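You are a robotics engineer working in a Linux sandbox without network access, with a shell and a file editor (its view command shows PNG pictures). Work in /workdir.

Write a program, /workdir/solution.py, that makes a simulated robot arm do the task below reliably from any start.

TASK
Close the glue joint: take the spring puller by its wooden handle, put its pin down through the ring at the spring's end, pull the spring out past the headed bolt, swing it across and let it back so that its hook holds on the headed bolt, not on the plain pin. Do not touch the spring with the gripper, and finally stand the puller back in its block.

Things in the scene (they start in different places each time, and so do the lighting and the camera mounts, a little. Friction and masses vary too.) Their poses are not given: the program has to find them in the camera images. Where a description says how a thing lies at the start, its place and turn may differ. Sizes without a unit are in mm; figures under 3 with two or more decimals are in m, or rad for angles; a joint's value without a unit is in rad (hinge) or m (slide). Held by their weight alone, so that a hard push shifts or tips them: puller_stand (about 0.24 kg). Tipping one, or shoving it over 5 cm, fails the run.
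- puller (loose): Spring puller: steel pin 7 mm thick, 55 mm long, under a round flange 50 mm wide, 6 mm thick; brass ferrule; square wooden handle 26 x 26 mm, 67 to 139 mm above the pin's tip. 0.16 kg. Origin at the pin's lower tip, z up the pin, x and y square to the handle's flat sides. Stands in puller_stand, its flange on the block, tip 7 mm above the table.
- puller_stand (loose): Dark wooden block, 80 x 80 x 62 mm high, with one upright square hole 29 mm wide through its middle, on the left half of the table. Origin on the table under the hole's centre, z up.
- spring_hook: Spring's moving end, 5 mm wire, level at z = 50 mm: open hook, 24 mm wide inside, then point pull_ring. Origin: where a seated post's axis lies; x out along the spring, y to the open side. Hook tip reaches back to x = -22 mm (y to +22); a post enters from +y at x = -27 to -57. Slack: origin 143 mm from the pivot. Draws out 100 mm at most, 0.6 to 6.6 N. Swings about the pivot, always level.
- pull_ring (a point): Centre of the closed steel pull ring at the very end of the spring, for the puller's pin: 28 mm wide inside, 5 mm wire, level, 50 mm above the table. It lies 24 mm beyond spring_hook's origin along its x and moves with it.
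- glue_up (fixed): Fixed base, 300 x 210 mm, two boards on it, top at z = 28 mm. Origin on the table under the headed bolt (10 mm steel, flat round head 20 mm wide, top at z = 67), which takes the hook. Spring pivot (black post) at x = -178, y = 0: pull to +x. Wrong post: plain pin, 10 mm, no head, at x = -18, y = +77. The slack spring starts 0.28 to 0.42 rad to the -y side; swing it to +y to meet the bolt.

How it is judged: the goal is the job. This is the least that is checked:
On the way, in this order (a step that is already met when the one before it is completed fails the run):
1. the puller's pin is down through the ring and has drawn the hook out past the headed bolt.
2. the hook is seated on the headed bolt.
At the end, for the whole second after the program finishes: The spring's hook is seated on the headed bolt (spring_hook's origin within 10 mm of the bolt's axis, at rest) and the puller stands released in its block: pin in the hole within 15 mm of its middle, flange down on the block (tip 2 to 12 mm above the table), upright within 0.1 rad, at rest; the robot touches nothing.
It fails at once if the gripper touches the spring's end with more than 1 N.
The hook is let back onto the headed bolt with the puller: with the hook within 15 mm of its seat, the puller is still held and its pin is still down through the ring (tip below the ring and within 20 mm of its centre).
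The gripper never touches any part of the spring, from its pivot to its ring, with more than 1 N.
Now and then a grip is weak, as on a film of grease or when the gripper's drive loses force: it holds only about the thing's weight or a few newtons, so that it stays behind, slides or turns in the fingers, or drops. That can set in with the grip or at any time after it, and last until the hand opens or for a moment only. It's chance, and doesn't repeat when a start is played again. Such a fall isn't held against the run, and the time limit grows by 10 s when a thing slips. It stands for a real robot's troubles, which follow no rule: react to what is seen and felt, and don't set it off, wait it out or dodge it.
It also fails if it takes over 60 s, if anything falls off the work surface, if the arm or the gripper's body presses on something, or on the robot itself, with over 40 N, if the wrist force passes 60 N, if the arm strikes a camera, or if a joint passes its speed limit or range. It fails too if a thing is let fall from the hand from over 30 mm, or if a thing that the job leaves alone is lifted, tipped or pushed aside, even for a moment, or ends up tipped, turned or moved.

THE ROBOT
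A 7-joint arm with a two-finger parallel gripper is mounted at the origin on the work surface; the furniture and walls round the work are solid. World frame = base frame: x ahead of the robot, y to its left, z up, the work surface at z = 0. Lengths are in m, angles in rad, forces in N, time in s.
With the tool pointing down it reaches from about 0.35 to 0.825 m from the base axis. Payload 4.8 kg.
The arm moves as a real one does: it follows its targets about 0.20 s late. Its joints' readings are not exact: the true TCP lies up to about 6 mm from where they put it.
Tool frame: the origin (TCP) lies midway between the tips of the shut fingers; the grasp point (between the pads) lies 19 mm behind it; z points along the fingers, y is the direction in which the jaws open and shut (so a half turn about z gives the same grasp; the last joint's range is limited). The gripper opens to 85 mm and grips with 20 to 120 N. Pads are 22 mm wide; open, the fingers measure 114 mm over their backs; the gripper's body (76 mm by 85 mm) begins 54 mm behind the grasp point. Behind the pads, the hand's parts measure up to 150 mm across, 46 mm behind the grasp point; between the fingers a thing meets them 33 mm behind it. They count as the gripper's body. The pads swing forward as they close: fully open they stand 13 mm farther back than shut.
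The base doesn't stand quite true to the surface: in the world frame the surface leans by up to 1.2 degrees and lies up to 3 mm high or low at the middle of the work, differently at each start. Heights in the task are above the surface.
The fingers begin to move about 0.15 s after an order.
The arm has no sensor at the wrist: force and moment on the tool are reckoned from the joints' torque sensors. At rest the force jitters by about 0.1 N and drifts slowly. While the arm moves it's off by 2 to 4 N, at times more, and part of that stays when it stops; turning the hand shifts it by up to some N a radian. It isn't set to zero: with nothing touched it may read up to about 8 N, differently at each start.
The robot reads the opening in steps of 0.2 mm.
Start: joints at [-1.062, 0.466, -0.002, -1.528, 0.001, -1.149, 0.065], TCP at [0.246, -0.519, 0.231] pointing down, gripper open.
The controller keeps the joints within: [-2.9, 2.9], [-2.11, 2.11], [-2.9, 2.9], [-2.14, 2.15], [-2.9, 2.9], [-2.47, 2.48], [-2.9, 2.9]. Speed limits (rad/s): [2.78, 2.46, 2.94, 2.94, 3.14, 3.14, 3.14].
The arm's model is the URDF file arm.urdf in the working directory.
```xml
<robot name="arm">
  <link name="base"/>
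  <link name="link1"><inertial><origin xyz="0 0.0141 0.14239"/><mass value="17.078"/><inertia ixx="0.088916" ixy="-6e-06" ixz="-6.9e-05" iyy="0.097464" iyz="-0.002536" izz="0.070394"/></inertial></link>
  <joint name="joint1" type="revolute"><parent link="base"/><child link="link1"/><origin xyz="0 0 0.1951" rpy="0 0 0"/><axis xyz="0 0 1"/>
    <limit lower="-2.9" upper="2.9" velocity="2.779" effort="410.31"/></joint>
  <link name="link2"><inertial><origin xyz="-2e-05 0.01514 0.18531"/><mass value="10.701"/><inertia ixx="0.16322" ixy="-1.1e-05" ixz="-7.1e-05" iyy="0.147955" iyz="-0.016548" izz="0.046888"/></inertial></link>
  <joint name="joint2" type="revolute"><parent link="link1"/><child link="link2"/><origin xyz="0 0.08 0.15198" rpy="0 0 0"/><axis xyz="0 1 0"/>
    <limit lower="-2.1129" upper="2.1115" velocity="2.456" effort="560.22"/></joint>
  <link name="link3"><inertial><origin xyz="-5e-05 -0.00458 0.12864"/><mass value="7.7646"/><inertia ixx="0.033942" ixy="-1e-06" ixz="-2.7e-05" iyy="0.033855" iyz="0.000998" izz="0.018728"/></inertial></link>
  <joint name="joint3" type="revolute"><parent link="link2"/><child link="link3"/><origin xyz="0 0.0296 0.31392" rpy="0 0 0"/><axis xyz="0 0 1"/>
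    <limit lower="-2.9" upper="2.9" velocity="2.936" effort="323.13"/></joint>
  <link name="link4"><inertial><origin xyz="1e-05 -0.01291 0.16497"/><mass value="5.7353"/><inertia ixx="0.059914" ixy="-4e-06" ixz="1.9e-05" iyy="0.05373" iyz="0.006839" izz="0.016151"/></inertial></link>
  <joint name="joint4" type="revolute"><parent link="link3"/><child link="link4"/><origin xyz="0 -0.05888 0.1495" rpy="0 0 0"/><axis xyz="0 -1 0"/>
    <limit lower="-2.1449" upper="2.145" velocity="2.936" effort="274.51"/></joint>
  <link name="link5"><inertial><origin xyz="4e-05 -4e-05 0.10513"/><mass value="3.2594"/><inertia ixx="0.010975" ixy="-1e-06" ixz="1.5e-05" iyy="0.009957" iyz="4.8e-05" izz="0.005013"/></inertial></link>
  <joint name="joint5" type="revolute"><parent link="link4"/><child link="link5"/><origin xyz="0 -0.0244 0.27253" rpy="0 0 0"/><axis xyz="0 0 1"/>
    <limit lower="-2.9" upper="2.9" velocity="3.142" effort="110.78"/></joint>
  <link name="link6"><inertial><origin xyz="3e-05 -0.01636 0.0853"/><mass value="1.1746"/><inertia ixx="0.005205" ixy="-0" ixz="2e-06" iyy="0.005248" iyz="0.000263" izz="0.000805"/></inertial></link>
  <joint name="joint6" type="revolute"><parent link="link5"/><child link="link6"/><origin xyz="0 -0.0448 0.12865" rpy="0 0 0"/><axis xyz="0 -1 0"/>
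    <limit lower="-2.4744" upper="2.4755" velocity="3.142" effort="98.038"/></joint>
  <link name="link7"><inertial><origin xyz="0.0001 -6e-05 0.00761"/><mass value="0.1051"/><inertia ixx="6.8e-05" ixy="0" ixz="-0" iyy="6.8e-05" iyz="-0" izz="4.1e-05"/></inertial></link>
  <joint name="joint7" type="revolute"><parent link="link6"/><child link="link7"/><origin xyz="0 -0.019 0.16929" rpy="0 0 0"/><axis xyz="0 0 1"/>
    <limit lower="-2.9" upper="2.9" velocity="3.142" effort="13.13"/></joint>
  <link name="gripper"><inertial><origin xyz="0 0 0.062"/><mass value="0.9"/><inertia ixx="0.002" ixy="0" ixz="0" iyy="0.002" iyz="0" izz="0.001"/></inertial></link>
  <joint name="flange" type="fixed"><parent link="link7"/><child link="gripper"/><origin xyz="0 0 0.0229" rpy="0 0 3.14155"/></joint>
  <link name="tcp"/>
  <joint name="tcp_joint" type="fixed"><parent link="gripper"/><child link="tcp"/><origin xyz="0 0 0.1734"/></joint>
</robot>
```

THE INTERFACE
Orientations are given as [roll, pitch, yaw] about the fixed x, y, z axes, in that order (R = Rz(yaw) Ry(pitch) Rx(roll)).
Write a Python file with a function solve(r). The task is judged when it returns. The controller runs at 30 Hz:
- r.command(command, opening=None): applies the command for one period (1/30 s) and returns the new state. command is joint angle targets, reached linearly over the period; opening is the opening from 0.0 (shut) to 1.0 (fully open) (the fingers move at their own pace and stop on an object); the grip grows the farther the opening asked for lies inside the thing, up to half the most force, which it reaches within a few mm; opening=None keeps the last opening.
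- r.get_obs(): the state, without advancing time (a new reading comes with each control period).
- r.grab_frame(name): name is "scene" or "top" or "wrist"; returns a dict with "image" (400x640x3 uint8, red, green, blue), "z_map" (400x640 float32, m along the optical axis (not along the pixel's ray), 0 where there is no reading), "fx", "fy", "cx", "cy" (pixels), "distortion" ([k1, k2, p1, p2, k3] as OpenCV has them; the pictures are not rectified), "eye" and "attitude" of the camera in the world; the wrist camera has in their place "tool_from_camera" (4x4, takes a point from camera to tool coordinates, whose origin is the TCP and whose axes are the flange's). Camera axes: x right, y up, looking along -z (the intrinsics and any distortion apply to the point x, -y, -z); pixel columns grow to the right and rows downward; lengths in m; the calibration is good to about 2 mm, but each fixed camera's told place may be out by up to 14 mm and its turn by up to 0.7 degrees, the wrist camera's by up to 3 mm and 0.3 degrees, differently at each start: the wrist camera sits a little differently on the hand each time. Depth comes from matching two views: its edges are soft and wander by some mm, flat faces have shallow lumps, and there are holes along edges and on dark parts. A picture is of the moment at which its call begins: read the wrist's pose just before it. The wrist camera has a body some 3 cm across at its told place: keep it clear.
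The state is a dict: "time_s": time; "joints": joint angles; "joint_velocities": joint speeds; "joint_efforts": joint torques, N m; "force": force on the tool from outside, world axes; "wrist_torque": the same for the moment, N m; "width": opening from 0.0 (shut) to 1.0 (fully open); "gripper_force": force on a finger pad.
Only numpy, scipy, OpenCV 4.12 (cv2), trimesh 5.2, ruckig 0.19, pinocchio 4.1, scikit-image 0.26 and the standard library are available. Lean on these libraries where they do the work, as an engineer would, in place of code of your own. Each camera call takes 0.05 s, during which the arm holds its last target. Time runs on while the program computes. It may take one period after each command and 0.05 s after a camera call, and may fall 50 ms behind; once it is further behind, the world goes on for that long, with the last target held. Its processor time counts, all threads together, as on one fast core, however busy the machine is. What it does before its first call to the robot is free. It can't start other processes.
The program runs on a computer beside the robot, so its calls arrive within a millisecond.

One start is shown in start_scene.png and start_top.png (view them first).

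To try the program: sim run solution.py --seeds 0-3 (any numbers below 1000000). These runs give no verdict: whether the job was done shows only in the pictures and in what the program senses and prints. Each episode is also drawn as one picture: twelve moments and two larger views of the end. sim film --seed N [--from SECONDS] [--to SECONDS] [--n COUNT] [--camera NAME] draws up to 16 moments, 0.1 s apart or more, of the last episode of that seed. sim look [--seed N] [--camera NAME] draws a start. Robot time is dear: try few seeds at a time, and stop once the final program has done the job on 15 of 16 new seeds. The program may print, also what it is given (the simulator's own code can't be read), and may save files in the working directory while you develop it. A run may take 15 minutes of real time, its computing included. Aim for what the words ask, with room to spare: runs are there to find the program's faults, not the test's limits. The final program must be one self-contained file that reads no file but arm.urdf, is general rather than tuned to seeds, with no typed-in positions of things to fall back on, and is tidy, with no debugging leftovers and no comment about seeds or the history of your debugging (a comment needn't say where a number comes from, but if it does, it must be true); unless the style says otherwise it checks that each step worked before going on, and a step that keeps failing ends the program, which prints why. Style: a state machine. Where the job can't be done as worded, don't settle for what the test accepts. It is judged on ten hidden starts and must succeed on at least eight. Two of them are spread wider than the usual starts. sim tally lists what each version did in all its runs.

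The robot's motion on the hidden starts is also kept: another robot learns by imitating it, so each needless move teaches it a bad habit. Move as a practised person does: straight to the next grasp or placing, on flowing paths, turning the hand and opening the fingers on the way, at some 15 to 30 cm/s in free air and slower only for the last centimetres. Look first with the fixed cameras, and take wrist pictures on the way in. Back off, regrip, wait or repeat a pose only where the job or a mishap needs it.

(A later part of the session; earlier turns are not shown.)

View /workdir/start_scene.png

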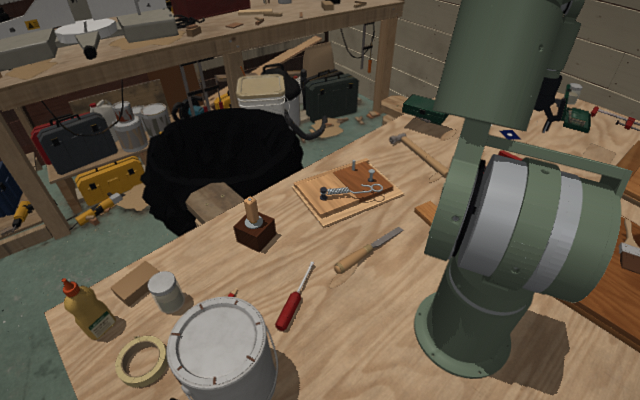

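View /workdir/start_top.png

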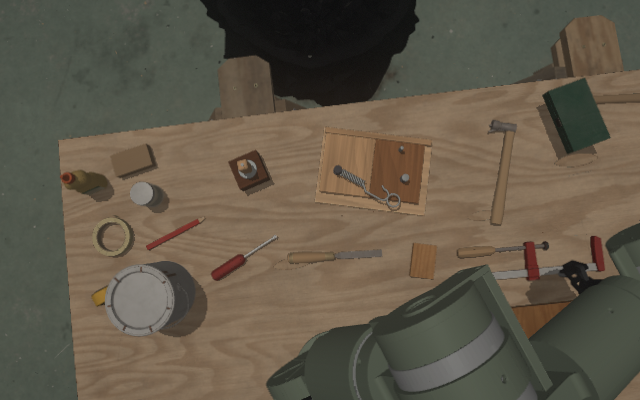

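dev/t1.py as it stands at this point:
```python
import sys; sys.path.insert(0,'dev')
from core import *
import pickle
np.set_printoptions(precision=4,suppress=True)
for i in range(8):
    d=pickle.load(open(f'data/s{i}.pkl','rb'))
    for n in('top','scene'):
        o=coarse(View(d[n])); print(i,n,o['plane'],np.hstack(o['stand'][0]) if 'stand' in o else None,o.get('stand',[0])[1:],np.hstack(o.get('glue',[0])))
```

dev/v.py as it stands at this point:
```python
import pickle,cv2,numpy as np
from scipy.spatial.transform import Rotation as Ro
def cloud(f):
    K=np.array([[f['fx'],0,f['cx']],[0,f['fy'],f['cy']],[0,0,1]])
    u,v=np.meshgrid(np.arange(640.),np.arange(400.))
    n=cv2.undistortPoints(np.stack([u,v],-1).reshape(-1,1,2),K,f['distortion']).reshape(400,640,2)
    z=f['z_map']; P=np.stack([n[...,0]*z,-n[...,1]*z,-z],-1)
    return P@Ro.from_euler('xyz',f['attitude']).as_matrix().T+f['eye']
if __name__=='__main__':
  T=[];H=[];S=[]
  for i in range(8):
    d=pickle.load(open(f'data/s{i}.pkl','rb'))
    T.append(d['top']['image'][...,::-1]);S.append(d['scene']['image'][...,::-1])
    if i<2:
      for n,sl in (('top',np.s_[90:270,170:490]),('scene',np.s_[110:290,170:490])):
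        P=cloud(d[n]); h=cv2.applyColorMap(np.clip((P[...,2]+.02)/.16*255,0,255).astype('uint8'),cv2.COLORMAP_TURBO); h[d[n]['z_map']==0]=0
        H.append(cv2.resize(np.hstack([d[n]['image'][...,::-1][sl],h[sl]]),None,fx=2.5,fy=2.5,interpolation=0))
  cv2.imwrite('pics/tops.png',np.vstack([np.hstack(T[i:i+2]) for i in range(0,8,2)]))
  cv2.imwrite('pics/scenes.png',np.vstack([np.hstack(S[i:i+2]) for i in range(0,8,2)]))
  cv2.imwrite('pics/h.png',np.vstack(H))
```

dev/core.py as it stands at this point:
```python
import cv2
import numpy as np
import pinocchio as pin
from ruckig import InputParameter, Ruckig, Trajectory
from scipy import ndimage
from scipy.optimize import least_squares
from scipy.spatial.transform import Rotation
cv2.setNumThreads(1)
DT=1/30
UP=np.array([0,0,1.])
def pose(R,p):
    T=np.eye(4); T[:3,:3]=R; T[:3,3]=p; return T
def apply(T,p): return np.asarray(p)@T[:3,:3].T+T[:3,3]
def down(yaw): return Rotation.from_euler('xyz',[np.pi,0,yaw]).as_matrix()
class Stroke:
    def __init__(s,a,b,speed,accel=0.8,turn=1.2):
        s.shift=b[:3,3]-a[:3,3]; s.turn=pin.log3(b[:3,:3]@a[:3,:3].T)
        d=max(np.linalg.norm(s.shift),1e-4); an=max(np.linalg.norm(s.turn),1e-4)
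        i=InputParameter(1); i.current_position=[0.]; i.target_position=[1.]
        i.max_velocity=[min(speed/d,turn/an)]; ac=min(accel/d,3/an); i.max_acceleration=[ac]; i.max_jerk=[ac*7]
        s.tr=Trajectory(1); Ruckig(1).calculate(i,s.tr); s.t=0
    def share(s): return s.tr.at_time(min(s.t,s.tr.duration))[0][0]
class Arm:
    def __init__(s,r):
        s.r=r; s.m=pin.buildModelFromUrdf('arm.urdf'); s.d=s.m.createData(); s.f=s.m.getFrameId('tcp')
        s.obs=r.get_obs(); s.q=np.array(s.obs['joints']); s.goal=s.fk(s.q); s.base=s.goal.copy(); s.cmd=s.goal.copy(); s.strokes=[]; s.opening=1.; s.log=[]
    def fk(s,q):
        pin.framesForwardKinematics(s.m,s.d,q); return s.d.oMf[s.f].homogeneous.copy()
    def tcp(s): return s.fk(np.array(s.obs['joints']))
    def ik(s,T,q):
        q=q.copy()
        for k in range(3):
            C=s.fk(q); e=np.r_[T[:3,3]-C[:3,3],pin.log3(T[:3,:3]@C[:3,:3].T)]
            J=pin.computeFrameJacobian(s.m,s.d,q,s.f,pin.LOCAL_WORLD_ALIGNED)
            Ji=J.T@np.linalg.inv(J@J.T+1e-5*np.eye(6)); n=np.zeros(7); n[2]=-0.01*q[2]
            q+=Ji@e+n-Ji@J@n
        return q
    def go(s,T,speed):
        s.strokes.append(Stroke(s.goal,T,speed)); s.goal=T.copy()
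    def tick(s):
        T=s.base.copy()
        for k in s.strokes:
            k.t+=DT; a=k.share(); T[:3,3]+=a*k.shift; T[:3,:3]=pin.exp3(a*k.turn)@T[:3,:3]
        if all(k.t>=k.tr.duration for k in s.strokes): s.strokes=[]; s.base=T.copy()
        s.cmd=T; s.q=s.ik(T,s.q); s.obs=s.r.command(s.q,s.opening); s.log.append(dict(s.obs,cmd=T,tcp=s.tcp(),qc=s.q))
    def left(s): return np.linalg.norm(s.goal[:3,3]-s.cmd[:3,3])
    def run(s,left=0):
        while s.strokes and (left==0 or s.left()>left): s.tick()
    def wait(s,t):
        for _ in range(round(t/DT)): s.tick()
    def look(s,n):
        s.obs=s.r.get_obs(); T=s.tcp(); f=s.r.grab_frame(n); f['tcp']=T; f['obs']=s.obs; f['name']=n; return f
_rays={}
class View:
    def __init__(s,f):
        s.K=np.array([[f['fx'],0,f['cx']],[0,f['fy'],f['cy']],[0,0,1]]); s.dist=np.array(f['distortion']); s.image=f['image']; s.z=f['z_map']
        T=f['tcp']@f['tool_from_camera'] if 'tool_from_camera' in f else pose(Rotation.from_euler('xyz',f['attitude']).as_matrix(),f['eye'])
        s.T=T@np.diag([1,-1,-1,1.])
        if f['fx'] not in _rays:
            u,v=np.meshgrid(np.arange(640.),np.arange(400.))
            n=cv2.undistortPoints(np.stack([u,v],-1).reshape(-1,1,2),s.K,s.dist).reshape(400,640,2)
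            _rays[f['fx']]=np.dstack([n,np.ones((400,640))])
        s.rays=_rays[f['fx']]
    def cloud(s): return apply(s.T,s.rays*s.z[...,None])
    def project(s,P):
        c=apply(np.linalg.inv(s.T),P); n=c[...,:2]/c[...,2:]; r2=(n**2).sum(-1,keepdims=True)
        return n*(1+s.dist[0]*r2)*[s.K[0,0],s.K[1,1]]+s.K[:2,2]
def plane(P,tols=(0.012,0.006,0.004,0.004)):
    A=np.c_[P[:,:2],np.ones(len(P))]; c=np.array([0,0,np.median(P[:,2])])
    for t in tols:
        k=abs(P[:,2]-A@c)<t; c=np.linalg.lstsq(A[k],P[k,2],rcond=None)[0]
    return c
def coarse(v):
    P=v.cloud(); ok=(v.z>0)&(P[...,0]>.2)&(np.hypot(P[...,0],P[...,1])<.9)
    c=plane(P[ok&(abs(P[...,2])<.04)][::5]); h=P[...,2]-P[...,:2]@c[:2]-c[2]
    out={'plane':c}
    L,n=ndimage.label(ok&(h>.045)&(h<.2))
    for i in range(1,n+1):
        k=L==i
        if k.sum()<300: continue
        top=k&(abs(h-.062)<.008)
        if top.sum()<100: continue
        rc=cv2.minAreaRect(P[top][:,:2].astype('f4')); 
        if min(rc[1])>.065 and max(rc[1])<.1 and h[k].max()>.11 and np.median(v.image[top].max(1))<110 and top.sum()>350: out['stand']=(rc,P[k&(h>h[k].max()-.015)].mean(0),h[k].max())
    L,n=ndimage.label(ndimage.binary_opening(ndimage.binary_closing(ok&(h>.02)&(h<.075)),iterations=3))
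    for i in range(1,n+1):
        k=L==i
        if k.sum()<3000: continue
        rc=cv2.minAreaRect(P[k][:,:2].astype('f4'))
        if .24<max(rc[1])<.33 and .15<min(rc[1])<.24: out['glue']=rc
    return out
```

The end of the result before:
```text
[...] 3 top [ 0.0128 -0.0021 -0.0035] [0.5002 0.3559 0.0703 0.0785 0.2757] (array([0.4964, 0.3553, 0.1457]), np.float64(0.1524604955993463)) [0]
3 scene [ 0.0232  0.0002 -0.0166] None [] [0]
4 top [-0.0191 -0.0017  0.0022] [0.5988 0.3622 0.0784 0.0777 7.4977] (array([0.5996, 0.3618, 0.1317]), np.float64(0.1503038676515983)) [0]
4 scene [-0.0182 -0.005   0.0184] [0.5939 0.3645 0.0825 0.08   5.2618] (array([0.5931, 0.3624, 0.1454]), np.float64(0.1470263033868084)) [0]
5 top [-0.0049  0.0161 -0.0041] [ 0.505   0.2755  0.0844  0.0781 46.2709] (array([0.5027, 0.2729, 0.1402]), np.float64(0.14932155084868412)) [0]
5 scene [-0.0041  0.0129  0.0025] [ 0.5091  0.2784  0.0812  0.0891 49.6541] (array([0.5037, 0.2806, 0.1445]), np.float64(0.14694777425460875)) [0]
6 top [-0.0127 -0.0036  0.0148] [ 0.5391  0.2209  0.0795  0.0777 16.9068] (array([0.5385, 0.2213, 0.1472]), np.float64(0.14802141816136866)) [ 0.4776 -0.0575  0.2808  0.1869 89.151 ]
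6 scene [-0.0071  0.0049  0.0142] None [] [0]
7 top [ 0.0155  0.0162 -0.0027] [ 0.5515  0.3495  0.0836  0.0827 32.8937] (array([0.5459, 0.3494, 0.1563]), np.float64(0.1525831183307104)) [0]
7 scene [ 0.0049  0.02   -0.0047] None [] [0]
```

```bash
cd /workdir; cat > dev/t2.py <<'E'
import sys; sys.path.insert(0,'dev')
from core import *
import pickle
H=[]
for i in range(8):
    d=pickle.load(open(f'data/s{i}.pkl','rb'))
    v=View(d['top']); o=coarse(v); c=o['plane']; P=v.cloud(); h=P[...,2]-P[...,:2]@c[:2]-c[2]
    im=cv2.applyColorMap(np.clip((h+.01)/.07*255,0,255).astype('uint8'),cv2.COLORMAP_TURBO); im[v.z==0]=0
    H.append(cv2.resize(im[90:270,170:490],None,fx=2,fy=2,interpolation=0))
    ok=(v.z>0)&(P[...,0]>.2)&(np.hypot(P[...,0],P[...,1])<.9)
    L,n=ndimage.label(ndimage.binary_opening(ndimage.binary_closing(ok&(h>.02)&(h<.075)),iterations=3))
    for j in range(1,n+1):
        k=L==j
        if k.sum()>2000: print(i,k.sum(),np.hstack(cv2.minAreaRect(P[k&ok][:,:2].astype('f4'))),np.median(h[k]))
cv2.imwrite('pics/h.png',np.vstack([np.hstack(H[i:i+2]) for i in range(0,8,2)]))
E
python dev/t2.py; sed -i "s/rc=cv2.minAreaRect(P\[k\]\[:,:2\]/rc=cv2.minAreaRect(P[k\&ok][:,:2]/" dev/core.py
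cat dev/core.py > dev/p1.py; cat >> dev/p1.py <<'E'
import pickle
def solve(r):
    a=Arm(r); F=[a.look('top')]; o=coarse(View(F[0])); print(o)
    g=np.array(o['glue'][0]); s=np.array(o['stand'][0][0]); c=o['plane']; zs=s@c[:2]+c[2]
    a.go(pose(down(0),[*(g+[-.02,0]),.2]),.28); a.run(.12); F.append(a.look('wrist')); a.run(.06); F.append(a.look('wrist')); a.run(); a.wait(.6); F.append(a.look('wrist'))
    a.go(pose(down(0),[*(g+[-.07,-.06]),.16]),.28); a.run(); a.wait(.6); F.append(a.look('wrist'))
    a.go(pose(down(0),[*s,.22]),.28); a.run(.12); F.append(a.look('wrist')); a.run(.04); F.append(a.look('wrist')); a.run(); a.wait(.6); F.append(a.look('wrist'))
    a.go(pose(down(0),[*s,zs+.16]),.15); a.run(); a.wait(.6); F.append(a.look('wrist'))
    pickle.dump((F,a.log),open('/workdir/data/p_%.4f.pkl'%F[0]['eye'][0],'wb'))
E
sim run dev/p1.py --seeds 0-1;sim run dev/p1.py --seeds 4-6; ls data pics
```

```text
0 6259 [ 0.56122595 -0.14601745  0.28918368  0.18620542 77.75090027] 0.02737872413525542
1 6445 [ 0.51412183 -0.0625971   0.1875402   0.27748355 18.90812492] 0.027305035553009976
2 6299 [ 5.49373567e-01 -3.89912128e-02  2.88883805e-01  1.88336715e-01
  7.93474960e+01] 0.02755245836701084
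3 6295 [ 0.57628369 -0.08671938  0.19802737  0.28202629  3.62806296] 0.0278606999237295
4 6326 [ 0.57659662 -0.09475182  0.27992314  0.19174746 79.88907623] 0.027684679398021373
5 6030 [ 0.50922823 -0.11084849  0.27032921  0.19295613 87.46642303] 0.027596793969595326
6 6218 [ 4.77578014e-01 -5.75097948e-02  2.80807614e-01  1.86939925e-01
  8.91509552e+01] 0.02802447866686678
7 6422 [5.75973749e-01 1.61650926e-02 2.82641172e-01 1.89817607e-01
 8.48549881e+01] 0.027803472172702216
seed 0: ran (10.45 s)
  peaks (forces smoothed over 0.04 s; joint_speed as a share of its limit): {'wrist_N': 1.3, 'joint_speed': 0.21}
  printed:
    {'plane': array([-0.00478153,  0.01176747,  0.00781053]), 'stand': (((0.6125863194465637, 0.3544735610485077), (0.08021515607833862, 0.07903388142585754), 11.2147216796875), array([0.61370039, 0.34945   , 0.1529159 ]), np.float64(0.15170356769585067)), 'glue': ((0.561225950717926, -0.14601744711399078), (0.28918367624282837, 0.1862054169178009), 77.75090026855469)}
seed 1: ran (10.18 s)
  peaks (forces smoothed over 0.04 s; joint_speed as a share of its limit): {'wrist_N': 1.31, 'joint_speed': 0.2}
  printed:
    {'plane': array([-0.01930723,  0.007459  ,  0.00444795]), 'stand': (((0.509616494178772, 0.3053795397281647), (0.08130106329917908, 0.0769241601228714), 73.4460220336914), array([0.51432719, 0.30088732, 0.13959068]), np.float64(0.15003154829975623)), 'glue': ((0.5141218304634094, -0.06259709596633911), (0.187540203332901, 0.2774835526943207), 18.908124923706055)}
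seed 0 drawn, picture: /workdir/pics/film_10_0.png
seed 1 drawn, picture: /workdir/pics/film_10_1.png
2 run
seed 4: ran (10.58 s)
  peaks (forces smoothed over 0.04 s; joint_speed as a share of its limit): {'wrist_N': 1.32, 'joint_speed': 0.2}
  printed:
    {'plane': array([-0.01913844, -0.00166262,  0.00223248]), 'stand': (((0.5988388061523438, 0.36221128702163696), (0.07836761325597763, 0.07771284878253937), 7.497669219970703), array([0.5996319 , 0.36184732, 0.13170419]), np.float64(0.1503038676515983)), 'glue': ((0.5765966176986694, -0.09475181996822357), (0.27992314100265503, 0.19174745678901672), 79.88907623291016)}
seed 5: ran (10.08 s)
  peaks (forces smoothed over 0.04 s; joint_speed as a share of its limit): {'wrist_N': 1.29, 'joint_speed': 0.2}
  printed:
    {'plane': array([-0.0048567 ,  0.01613632, -0.00410485]), 'stand': (((0.5049617886543274, 0.2755246162414551), (0.0844063013792038, 0.07810495793819427), 46.27092361450195), array([0.50269591, 0.27287627, 0.14022296]), np.float64(0.14932155084868412)), 'glue': ((0.5092282295227051, -0.11084848642349243), (0.27032920718193054, 0.1929561346769333), 87.46642303466797)}
seed 6: ran (9.85 s)
  peaks (forces smoothed over 0.04 s; joint_speed as a share of its limit): {'wrist_N': 1.26, 'joint_speed': 0.19}
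  printed:
    {'plane': array([-0.01266663, -0.00356973,  0.01475094]), 'stand': (((0.5391294956207275, 0.22090137004852295), (0.07945366203784943, 0.07770287245512009), 16.90683364868164), array([0.53847865, 0.22130523, 0.14716027]), np.float64(0.14802141816136866)), 'glue': ((0.4775780141353607, -0.05750979483127594), (0.28080761432647705, 0.18693992495536804), 89.15095520019531)}
seed 4 drawn, picture: /workdir/pics/film_13_4.png
seed 5 drawn, picture: /workdir/pics/film_13_5.png
seed 6 drawn, picture: /workdir/pics/film_13_6.png
3 run
data:
p_0.3625.pkl
p_0.3861.pkl
p_0.3918.pkl
p_0.4010.pkl
p_0.4038.pkl
s0.pkl
s1.pkl
s2.pkl
s3.pkl
s4.pkl
s5.pkl
s6.pkl
s7.pkl

pics:
film_10_0.png
film_10_1.png
film_13_4.png
film_13_5.png
film_13_6.png
h.png
scenes.png
tops.png
```

```bash
cd /workdir/data; mv p_0.3918.pkl p0.pkl; mv p_0.4038.pkl p1.pkl; mv p_0.4010.pkl p4.pkl; mv p_0.3625.pkl p5.pkl; mv p_0.3861.pkl p6.pkl; cd ..; cat > dev/t3.py <<'E'
import sys; sys.path.insert(0,'dev')
from core import *
import pickle
H=[]
F,log=pickle.load(open('data/p0.pkl','rb'))
for j in (1,3,4,5,7,8):
    v=View(F[j]); h=v.cloud()[...,2]
    im=cv2.applyColorMap(np.clip((h+.01)/(.09 if j<5 else .17)*255,0,255).astype('uint8'),cv2.COLORMAP_TURBO); im[v.z==0]=0
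    H.append(np.hstack([v.image[...,::-1],im]))
cv2.imwrite('pics/h.png',np.vstack(H[:3]));cv2.imwrite('pics/h2.png',np.vstack(H[3:]))
E
python dev/t3.py; python -c "import matplotlib; print(1)"
```

View /workdir/pics/h.png

View /workdir/pics/h2.png

```text
Traceback (most recent call last):
  File "<string>", line 1, in <module>
    import matplotlib; print(1)
    ^^^^^^^^^^^^^^^^^
ModuleNotFoundError: No module named 'matplotlib'
```

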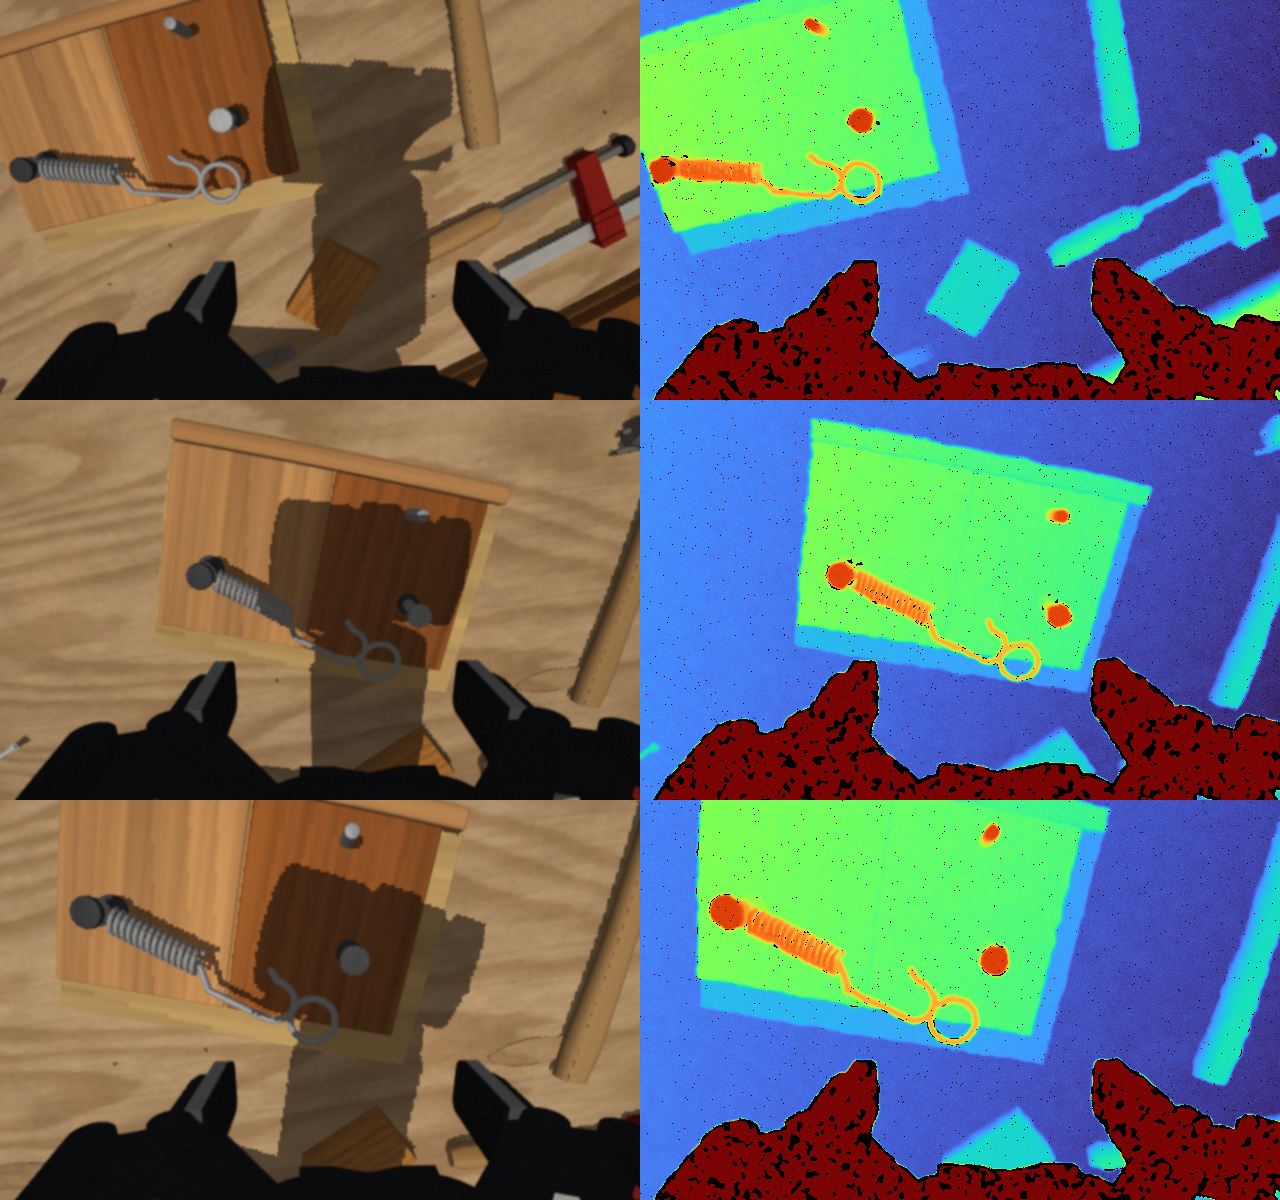

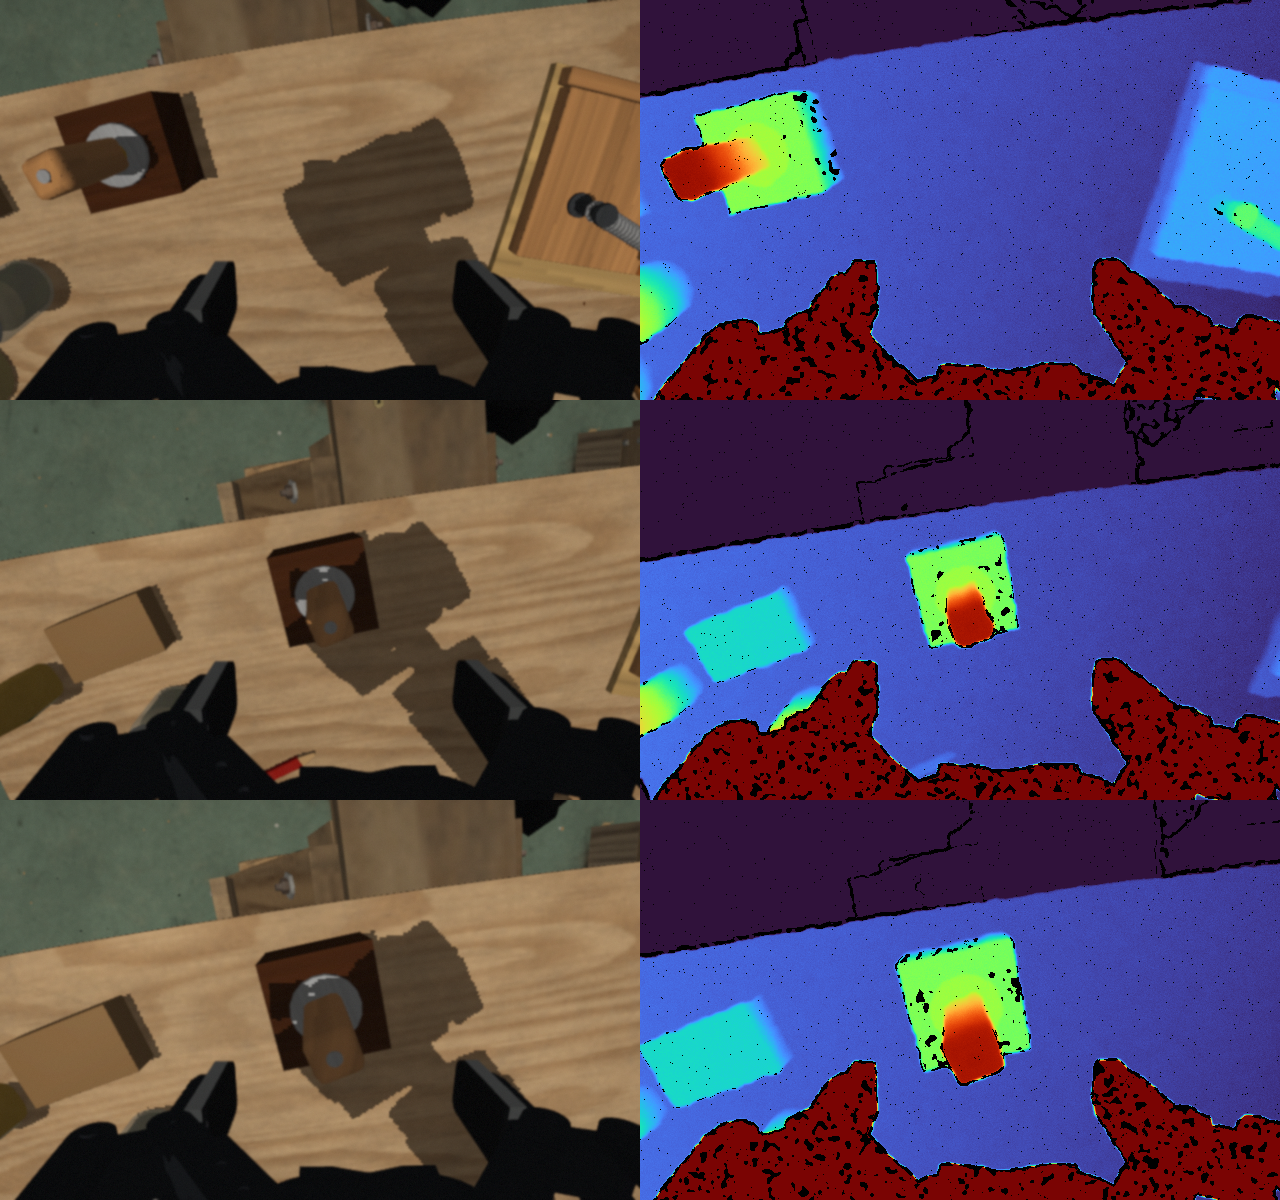

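```bash
cd /workdir; cat > dev/t4.py <<'E'
import sys; sys.path.insert(0,'dev')
from core import *
import pickle
np.set_printoptions(precision=1,suppress=True,linewidth=200)
rows=[];rows2=[]
for s in (0,1,4,5,6):
  F,log=pickle.load(open(f'data/p{s}.pkl','rb')); o=coarse(View(F[0])); g=np.array(o['glue'][0]); st=np.array(o['stand'][0][0])
  print('seed',s,g*1e3,st*1e3,o['stand'][0][2])
  for j in (1,2,3,4):
    v=View(F[j]); P=v.cloud(); k=(v.z>0)&(np.linalg.norm(P[...,:2]-g,axis=-1)<.16)&(P[...,2]<.1)
    c=plane(P[k&(np.linalg.norm(P[...,:2]-g,axis=-1)<.11)][::7],(.008,.003,.002)); h=P[...,2]-P[...,:2]@c[:2]-c[2]+.028
    L,n=ndimage.label(ndimage.binary_opening(ndimage.binary_closing(k&(h>.0605)),iterations=2))
    print(j,c[:2]*1e3,round((c[2]+g@c[:2])*1e3,1),[(int((L==i).sum()),*(P[(L==i)&k][:,:2].mean(0)*1e3).round(1).tolist(),round(float(np.median(h[L==i]))*1e3,1)) for i in range(1,n+1)])
    if j==4:
      gx,gy=np.meshgrid(np.arange(.12,-.12,-.001),np.arange(.16,-.16,-.001),indexing='ij'); Q=np.dstack([gx+g[0],gy+g[1],0*gx]); Q[...,2]=Q[...,:2]@c[:2]+c[2]+.022
      uv=v.project(Q).astype('f4'); rows2.append(cv2.remap(cv2.applyColorMap(np.clip((h-.025)/.045*255,0,255).astype('uint8'),cv2.COLORMAP_TURBO),uv,None,0))
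  row=[]
  for j in (6,7,8):
    v=View(F[j]); P=v.cloud(); d=np.linalg.norm(P[...,:2]-st,axis=-1)
    c=plane(P[(v.z>0)&(d<.2)&(abs(P[...,2])<.03)][::7],(.008,.003,.002)); h=P[...,2]-P[...,:2]@c[:2]-c[2]
    k=(v.z>0)&(d<.035)&(h>.139)&(h<.152); ctr=P[k].mean(0); print(j,c[:2]*1e3,ctr*1e3,np.median(h[k])*1e3)
    for hh,ext in((.145,.025),(.064,.065)):
      gx,gy=np.meshgrid(np.linspace(ext,-ext,150),np.linspace(ext,-ext,150),indexing='ij'); Q=np.dstack([gx+ctr[0],gy+ctr[1],0*gx]); Q[...,2]=Q[...,:2]@c[:2]+c[2]+hh
      uv=v.project(Q).astype('f4'); row+= [cv2.remap(v.image[...,::-1],uv,None,1),cv2.remap(cv2.applyColorMap(np.clip((h-hh+.02)/.03*255,0,255).astype('uint8'),cv2.COLORMAP_TURBO),uv,None,0)]
  rows.append(np.hstack(row))
cv2.imwrite('pics/h.png',np.vstack(rows+[cv2.resize(np.hstack(rows2),(1800,270))]))
for l in log[:130:4]: print(round(l['time_s'],2),l['cmd'][:3,3]*1e3,(l['cmd']-l['tcp'])[:3,3]*1e3,l['force'],l['wrist_torque']*10)
E
python dev/t4.py
```

View /workdir/pics/h.png

```text
seed 0 [ 561.2 -146. ] [612.6 354.5] 11.2147216796875
1 [ 4.7 15.5] 30.1 [(107, 598.2, -217.8, 65.0), (413, 520.1, -220.7, 66.4), (415, 552.3, -47.3, 63.7)]
2 [ 4.9 17.5] 29.5 [(128, 599.1, -216.5, 65.4), (444, 520.4, -220.3, 66.5), (445, 552.6, -47.2, 63.6)]
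3 [ 1.3 18.7] 28.2 [(125, 599.7, -214.5, 65.4), (435, 554.7, -45.5, 63.5), (382, 521.8, -218.2, 66.3)]
4 [ 6.5 16. ] 29.0 [(154, 598.3, -217.0, 65.2), (780, 552.7, -47.4, 63.7), (574, 520.5, -220.3, 66.6)]
6 [ 3.3 22.7] [608.5 353.6 151. ] 145.02006770336183
7 [ 2.5 22.9] [608.8 356.5 150. ] 145.2641641172659
8 [ 3.6 22.3] [609.  356.2 149.9] 145.1334770816276
seed 1 [514.1 -62.6] [509.6 305.4] 73.4460220336914
1 [-12.9  -0.4] 28.9 [(92, 597.0, -123.6, 65.2), (481, 532.7, -166.9, 66.5), (413, 470.8, -2.2, 63.8)]
2 [-13.    0.9] 28.6 [(28, 594.7, -121.7, 63.9), (487, 533.0, -165.3, 66.5), (405, 471.5, -0.2, 63.7)]
3 [-14.2   2.6] 27.7 [(125, 598.4, -119.5, 65.1), (444, 533.3, -162.6, 66.5), (431, 471.3, 1.0, 63.8)]
4 [-10.9   1.3] 28.2 [(750, 531.9, -164.6, 66.6), (617, 470.7, -0.7, 63.7)]
6 [-13.2   7.6] [522.8 293.  144.2] 144.83986931893682
7 [-13.8   7.8] [523.2 296.1 143.2] 144.82526137111145
8 [-13.2   7.1] [523.2 295.5 143. ] 144.8531547054542
seed 4 [576.6 -94.8] [598.8 362.2] 7.497669219970703
1 [-5.1 -1.3] 27.8 [(433, 559.6, -175.4, 66.6), (391, 584.9, -0.7, 63.7)]
2 [-4.9 -0.2] 27.3 [(440, 559.6, -174.4, 66.6), (479, 585.4, 0.2, 63.6)]
3 [-9.2  1.8] 26.4 [(124, 639.1, -165.6, 65.1), (503, 585.8, 1.9, 63.6), (426, 560.3, -172.3, 66.6)]
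4 [-6.2 -1.9] 26.9 [(816, 584.9, 0.3, 63.8), (645, 559.0, -174.4, 66.7)]
6 [-8.1  4.9] [613.2 361.8 141.5] 145.2549047671828
7 [-9.2  5.1] [613.5 364.4 140.8] 145.52416959737306
8 [-8.4  4.5] [613.9 363.8 140.7] 145.43848316486495
seed 5 [ 509.2 -110.8] [505.  275.5] 46.27092361450195
1 [ 4.7 16.9] 21.7 [(133, 572.8, -183.3, 65.6), (382, 495.7, -197.7, 66.8), (285, 500.7, -21.5, 63.8)]
2 [ 5.3 17.5] 21.6 [(107, 572.2, -182.3, 65.5), (365, 496.5, -197.3, 66.6), (410, 502.2, -19.2, 63.9)]
3 [ 4.  20.1] 20.9 [(105, 573.8, -178.3, 65.6), (473, 502.0, -17.3, 63.7), (434, 496.0, -194.7, 66.7)]
4 [ 8.2 17.5] 21.6 [(609, 500.7, -19.6, 63.9), (615, 495.8, -196.1, 66.8)]
6 [ 5.  24.1] [510.5 279.  145.2] 145.79601817329012
7 [ 4.  24.6] [510.4 281.9 144.5] 145.8093808290079
8 [ 4.8 23.8] [510.8 281.4 144.6] 145.91378359660496
seed 6 [477.6 -57.5] [539.1 220.9] 16.90683364868164
1 [-11.6   5.4] 32.4 [(120, 533.8, -121.8, 65.1), (411, 458.0, -140.5, 66.4), (378, 453.9, 36.5, 63.7)]
2 [-11.7   7.2] 32.2 [(108, 533.8, -120.0, 65.6), (459, 458.2, -139.5, 66.7), (428, 454.2, 36.4, 63.6)]
3 [-13.    9.2] 31.3 [(139, 534.6, -117.1, 65.3), (428, 459.0, -137.1, 66.6), (481, 455.1, 39.2, 63.6)]
4 [-7.6  6.6] 31.9 [(78, 531.1, -119.3, 65.5), (649, 457.7, -138.6, 66.7), (724, 453.9, 36.6, 63.8)]
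6 [-10.2  11.7] [545.9 230.8 148.8] 145.2615179215404
7 [-10.9  12.3] [546.9 233.7 147.9] 145.35463666022724
8 [-10.3  11.6] [547.2 232.8 147.7] 145.29435346848646
0.08 [ 246.2 -519.1  230.6] [0. 0. 0.] [0.3 2.6 0.2] [ 3.7 -0.1 -4.6]
0.22 [ 248.  -515.2  230.3] [ 1.8  3.9 -0.3] [0.3 2.5 0.2] [ 3.9  0.  -4.6]
0.35 [ 255.2 -499.5  229.3] [ 8.8 18.8 -1.1] [0.  2.1 0.2] [ 3.7 -0.2 -5.2]
0.48 [ 268.  -471.4  227.4] [17.7 36.4  0.3] [-1.4  0.1 -0.1] [ 0.9  1.5 -1.5]
0.62 [ 283.5 -437.7  225.2] [22.  45.4 -0. ] [-0.4  1.5  2.3] [ 3.2  4.5 -3.4]
0.75 [ 299.  -403.8  223. ] [22.1 48.4 -2.5] [-2.4  2.1  0.4] [ 3.3  3.4 -4. ]
0.88 [ 314.5 -369.9  220.7] [21.9 48.9 -4.2] [-1.5  2.9  0.5] [ 4.2  2.7 -5.2]
1.02 [ 330.  -336.1  218.5] [21.9 48.9 -4.5] [-1.5  3.   0.3] [ 4.2  2.5 -5.5]
1.15 [ 345.5 -302.2  216.2] [22.1 48.9 -4.3] [-2.4  2.2  1.9] [ 2.7  7.  -4.7]
1.28 [ 361.1 -268.3  214. ] [22.2 48.8 -4.2] [-3.7  4.3  0. ] [ 6.4  5.6 -9.2]
1.42 [ 376.6 -234.4  211.7] [22.4 48.8 -4.2] [-3.2  1.   0.9] [ 0.8  6.  -3.4]
1.55 [ 392.1 -200.5  209.5] [22.6 48.8 -4.2] [-3.4  2.8 -0.8] [ 4.9  3.7 -7.2]
1.68 [ 407.6 -166.7  207.2] [22.8 48.9 -4.2] [-2.1  0.9 -0.9] [ 2.2  1.5 -3.3]
1.87 [ 423.1 -132.8  205. ] [18.4 38.3 -3.4] [-3.6  2.  -0.3] [ 2.9  4.9 -5.9]
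2.05 [438.4 -99.4 202.8] [16.7 35.3 -4.4] [-4.2  4.3 -0.7] [  7.3   5.3 -11. ]
2.18 [450.3 -73.3 201. ] [17.8 35.1 -5.4] [-6.1  1.5  0.2] [ 2.1  9.3 -9.6]
2.32 [456.5 -60.  200.2] [17.1 24.3 -2.8] [-3.9  1.3  0.4] [ 0.8  6.4 -6.1]
2.45 [457.6 -57.5 200. ] [10.5  8.5 -0.5] [-4.2  2.2  0.1] [ 2.5  6.4 -7.6]
2.58 [457.6 -57.5 200. ] [ 2.4 -0.5 -0. ] [-2.8  2.5 -0. ] [ 3.3  4.4 -6.6]
2.72 [457.6 -57.5 200. ] [ 1.  -0.   0.6] [-3.8  2.7  1.5] [ 1.7  7.3 -8.4]
2.85 [457.6 -57.5 200. ] [0.7 1.7 0.1] [-3.5  1.6 -0. ] [ 2.3  4.9 -6.5]
2.98 [457.6 -57.5 200. ] [-0.2  2.1 -0.7] [-2.5  1.2  0.7] [ 1.2  4.3 -5.3]
3.17 [457.6 -57.5 200. ] [-0.4  0.7 -0.3] [-2.7  1.4  0.5] [ 1.4  4.5 -5.2]
3.3 [455.1 -60.5 198. ] [-2.7 -2.6 -1.8] [-1.9  1.   0.4] [ 1.   3.2 -3.8]
3.43 [445.3 -72.2 190.2] [-11.7 -12.9  -9.1] [-2.2  2.3 -0.3] [ 3.6  2.6 -4.9]
3.57 [429.8 -90.9 177.8] [-26.8 -24.3 -19.2] [-1.4  1.7  1. ] [ 1.8  3.3 -4.8]
3.7 [ 415.5 -107.9  166.4] [-25.6 -26.7 -18.9] [-4.9  3.6 -0.5] [  5.6   6.7 -10.5]
3.83 [ 408.5 -116.4  160.7] [-16.6 -17.3 -12.6] [-4.2  0.6 -1. ] [ 2.2  5.1 -6.4]
3.97 [ 407.6 -117.5  160. ] [-6.5 -6.1 -4.9] [-3.6  3.8 -1.6] [ 7.8  3.5 -9.2]
4.1 [ 407.6 -117.5  160. ] [-1.8 -1.7 -1. ] [-3.2  2.5  0.7] [ 2.4  5.6 -7.1]
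4.23 [ 407.6 -117.5  160. ] [-1.2 -0.3 -0.5] [-2.5  2.2  0.6] [ 2.3  4.5 -6.1]
4.37 [ 407.6 -117.5  160. ] [-0.4  1.2 -0.5] [-2.9  2.2  0.1] [ 3.   4.5 -6.6]
4.5 [ 407.6 -117.5  160. ] [ 0.3  1.6 -0.3] [-2.8  1.  -0.6] [ 2.4  3.4 -5.1]
```

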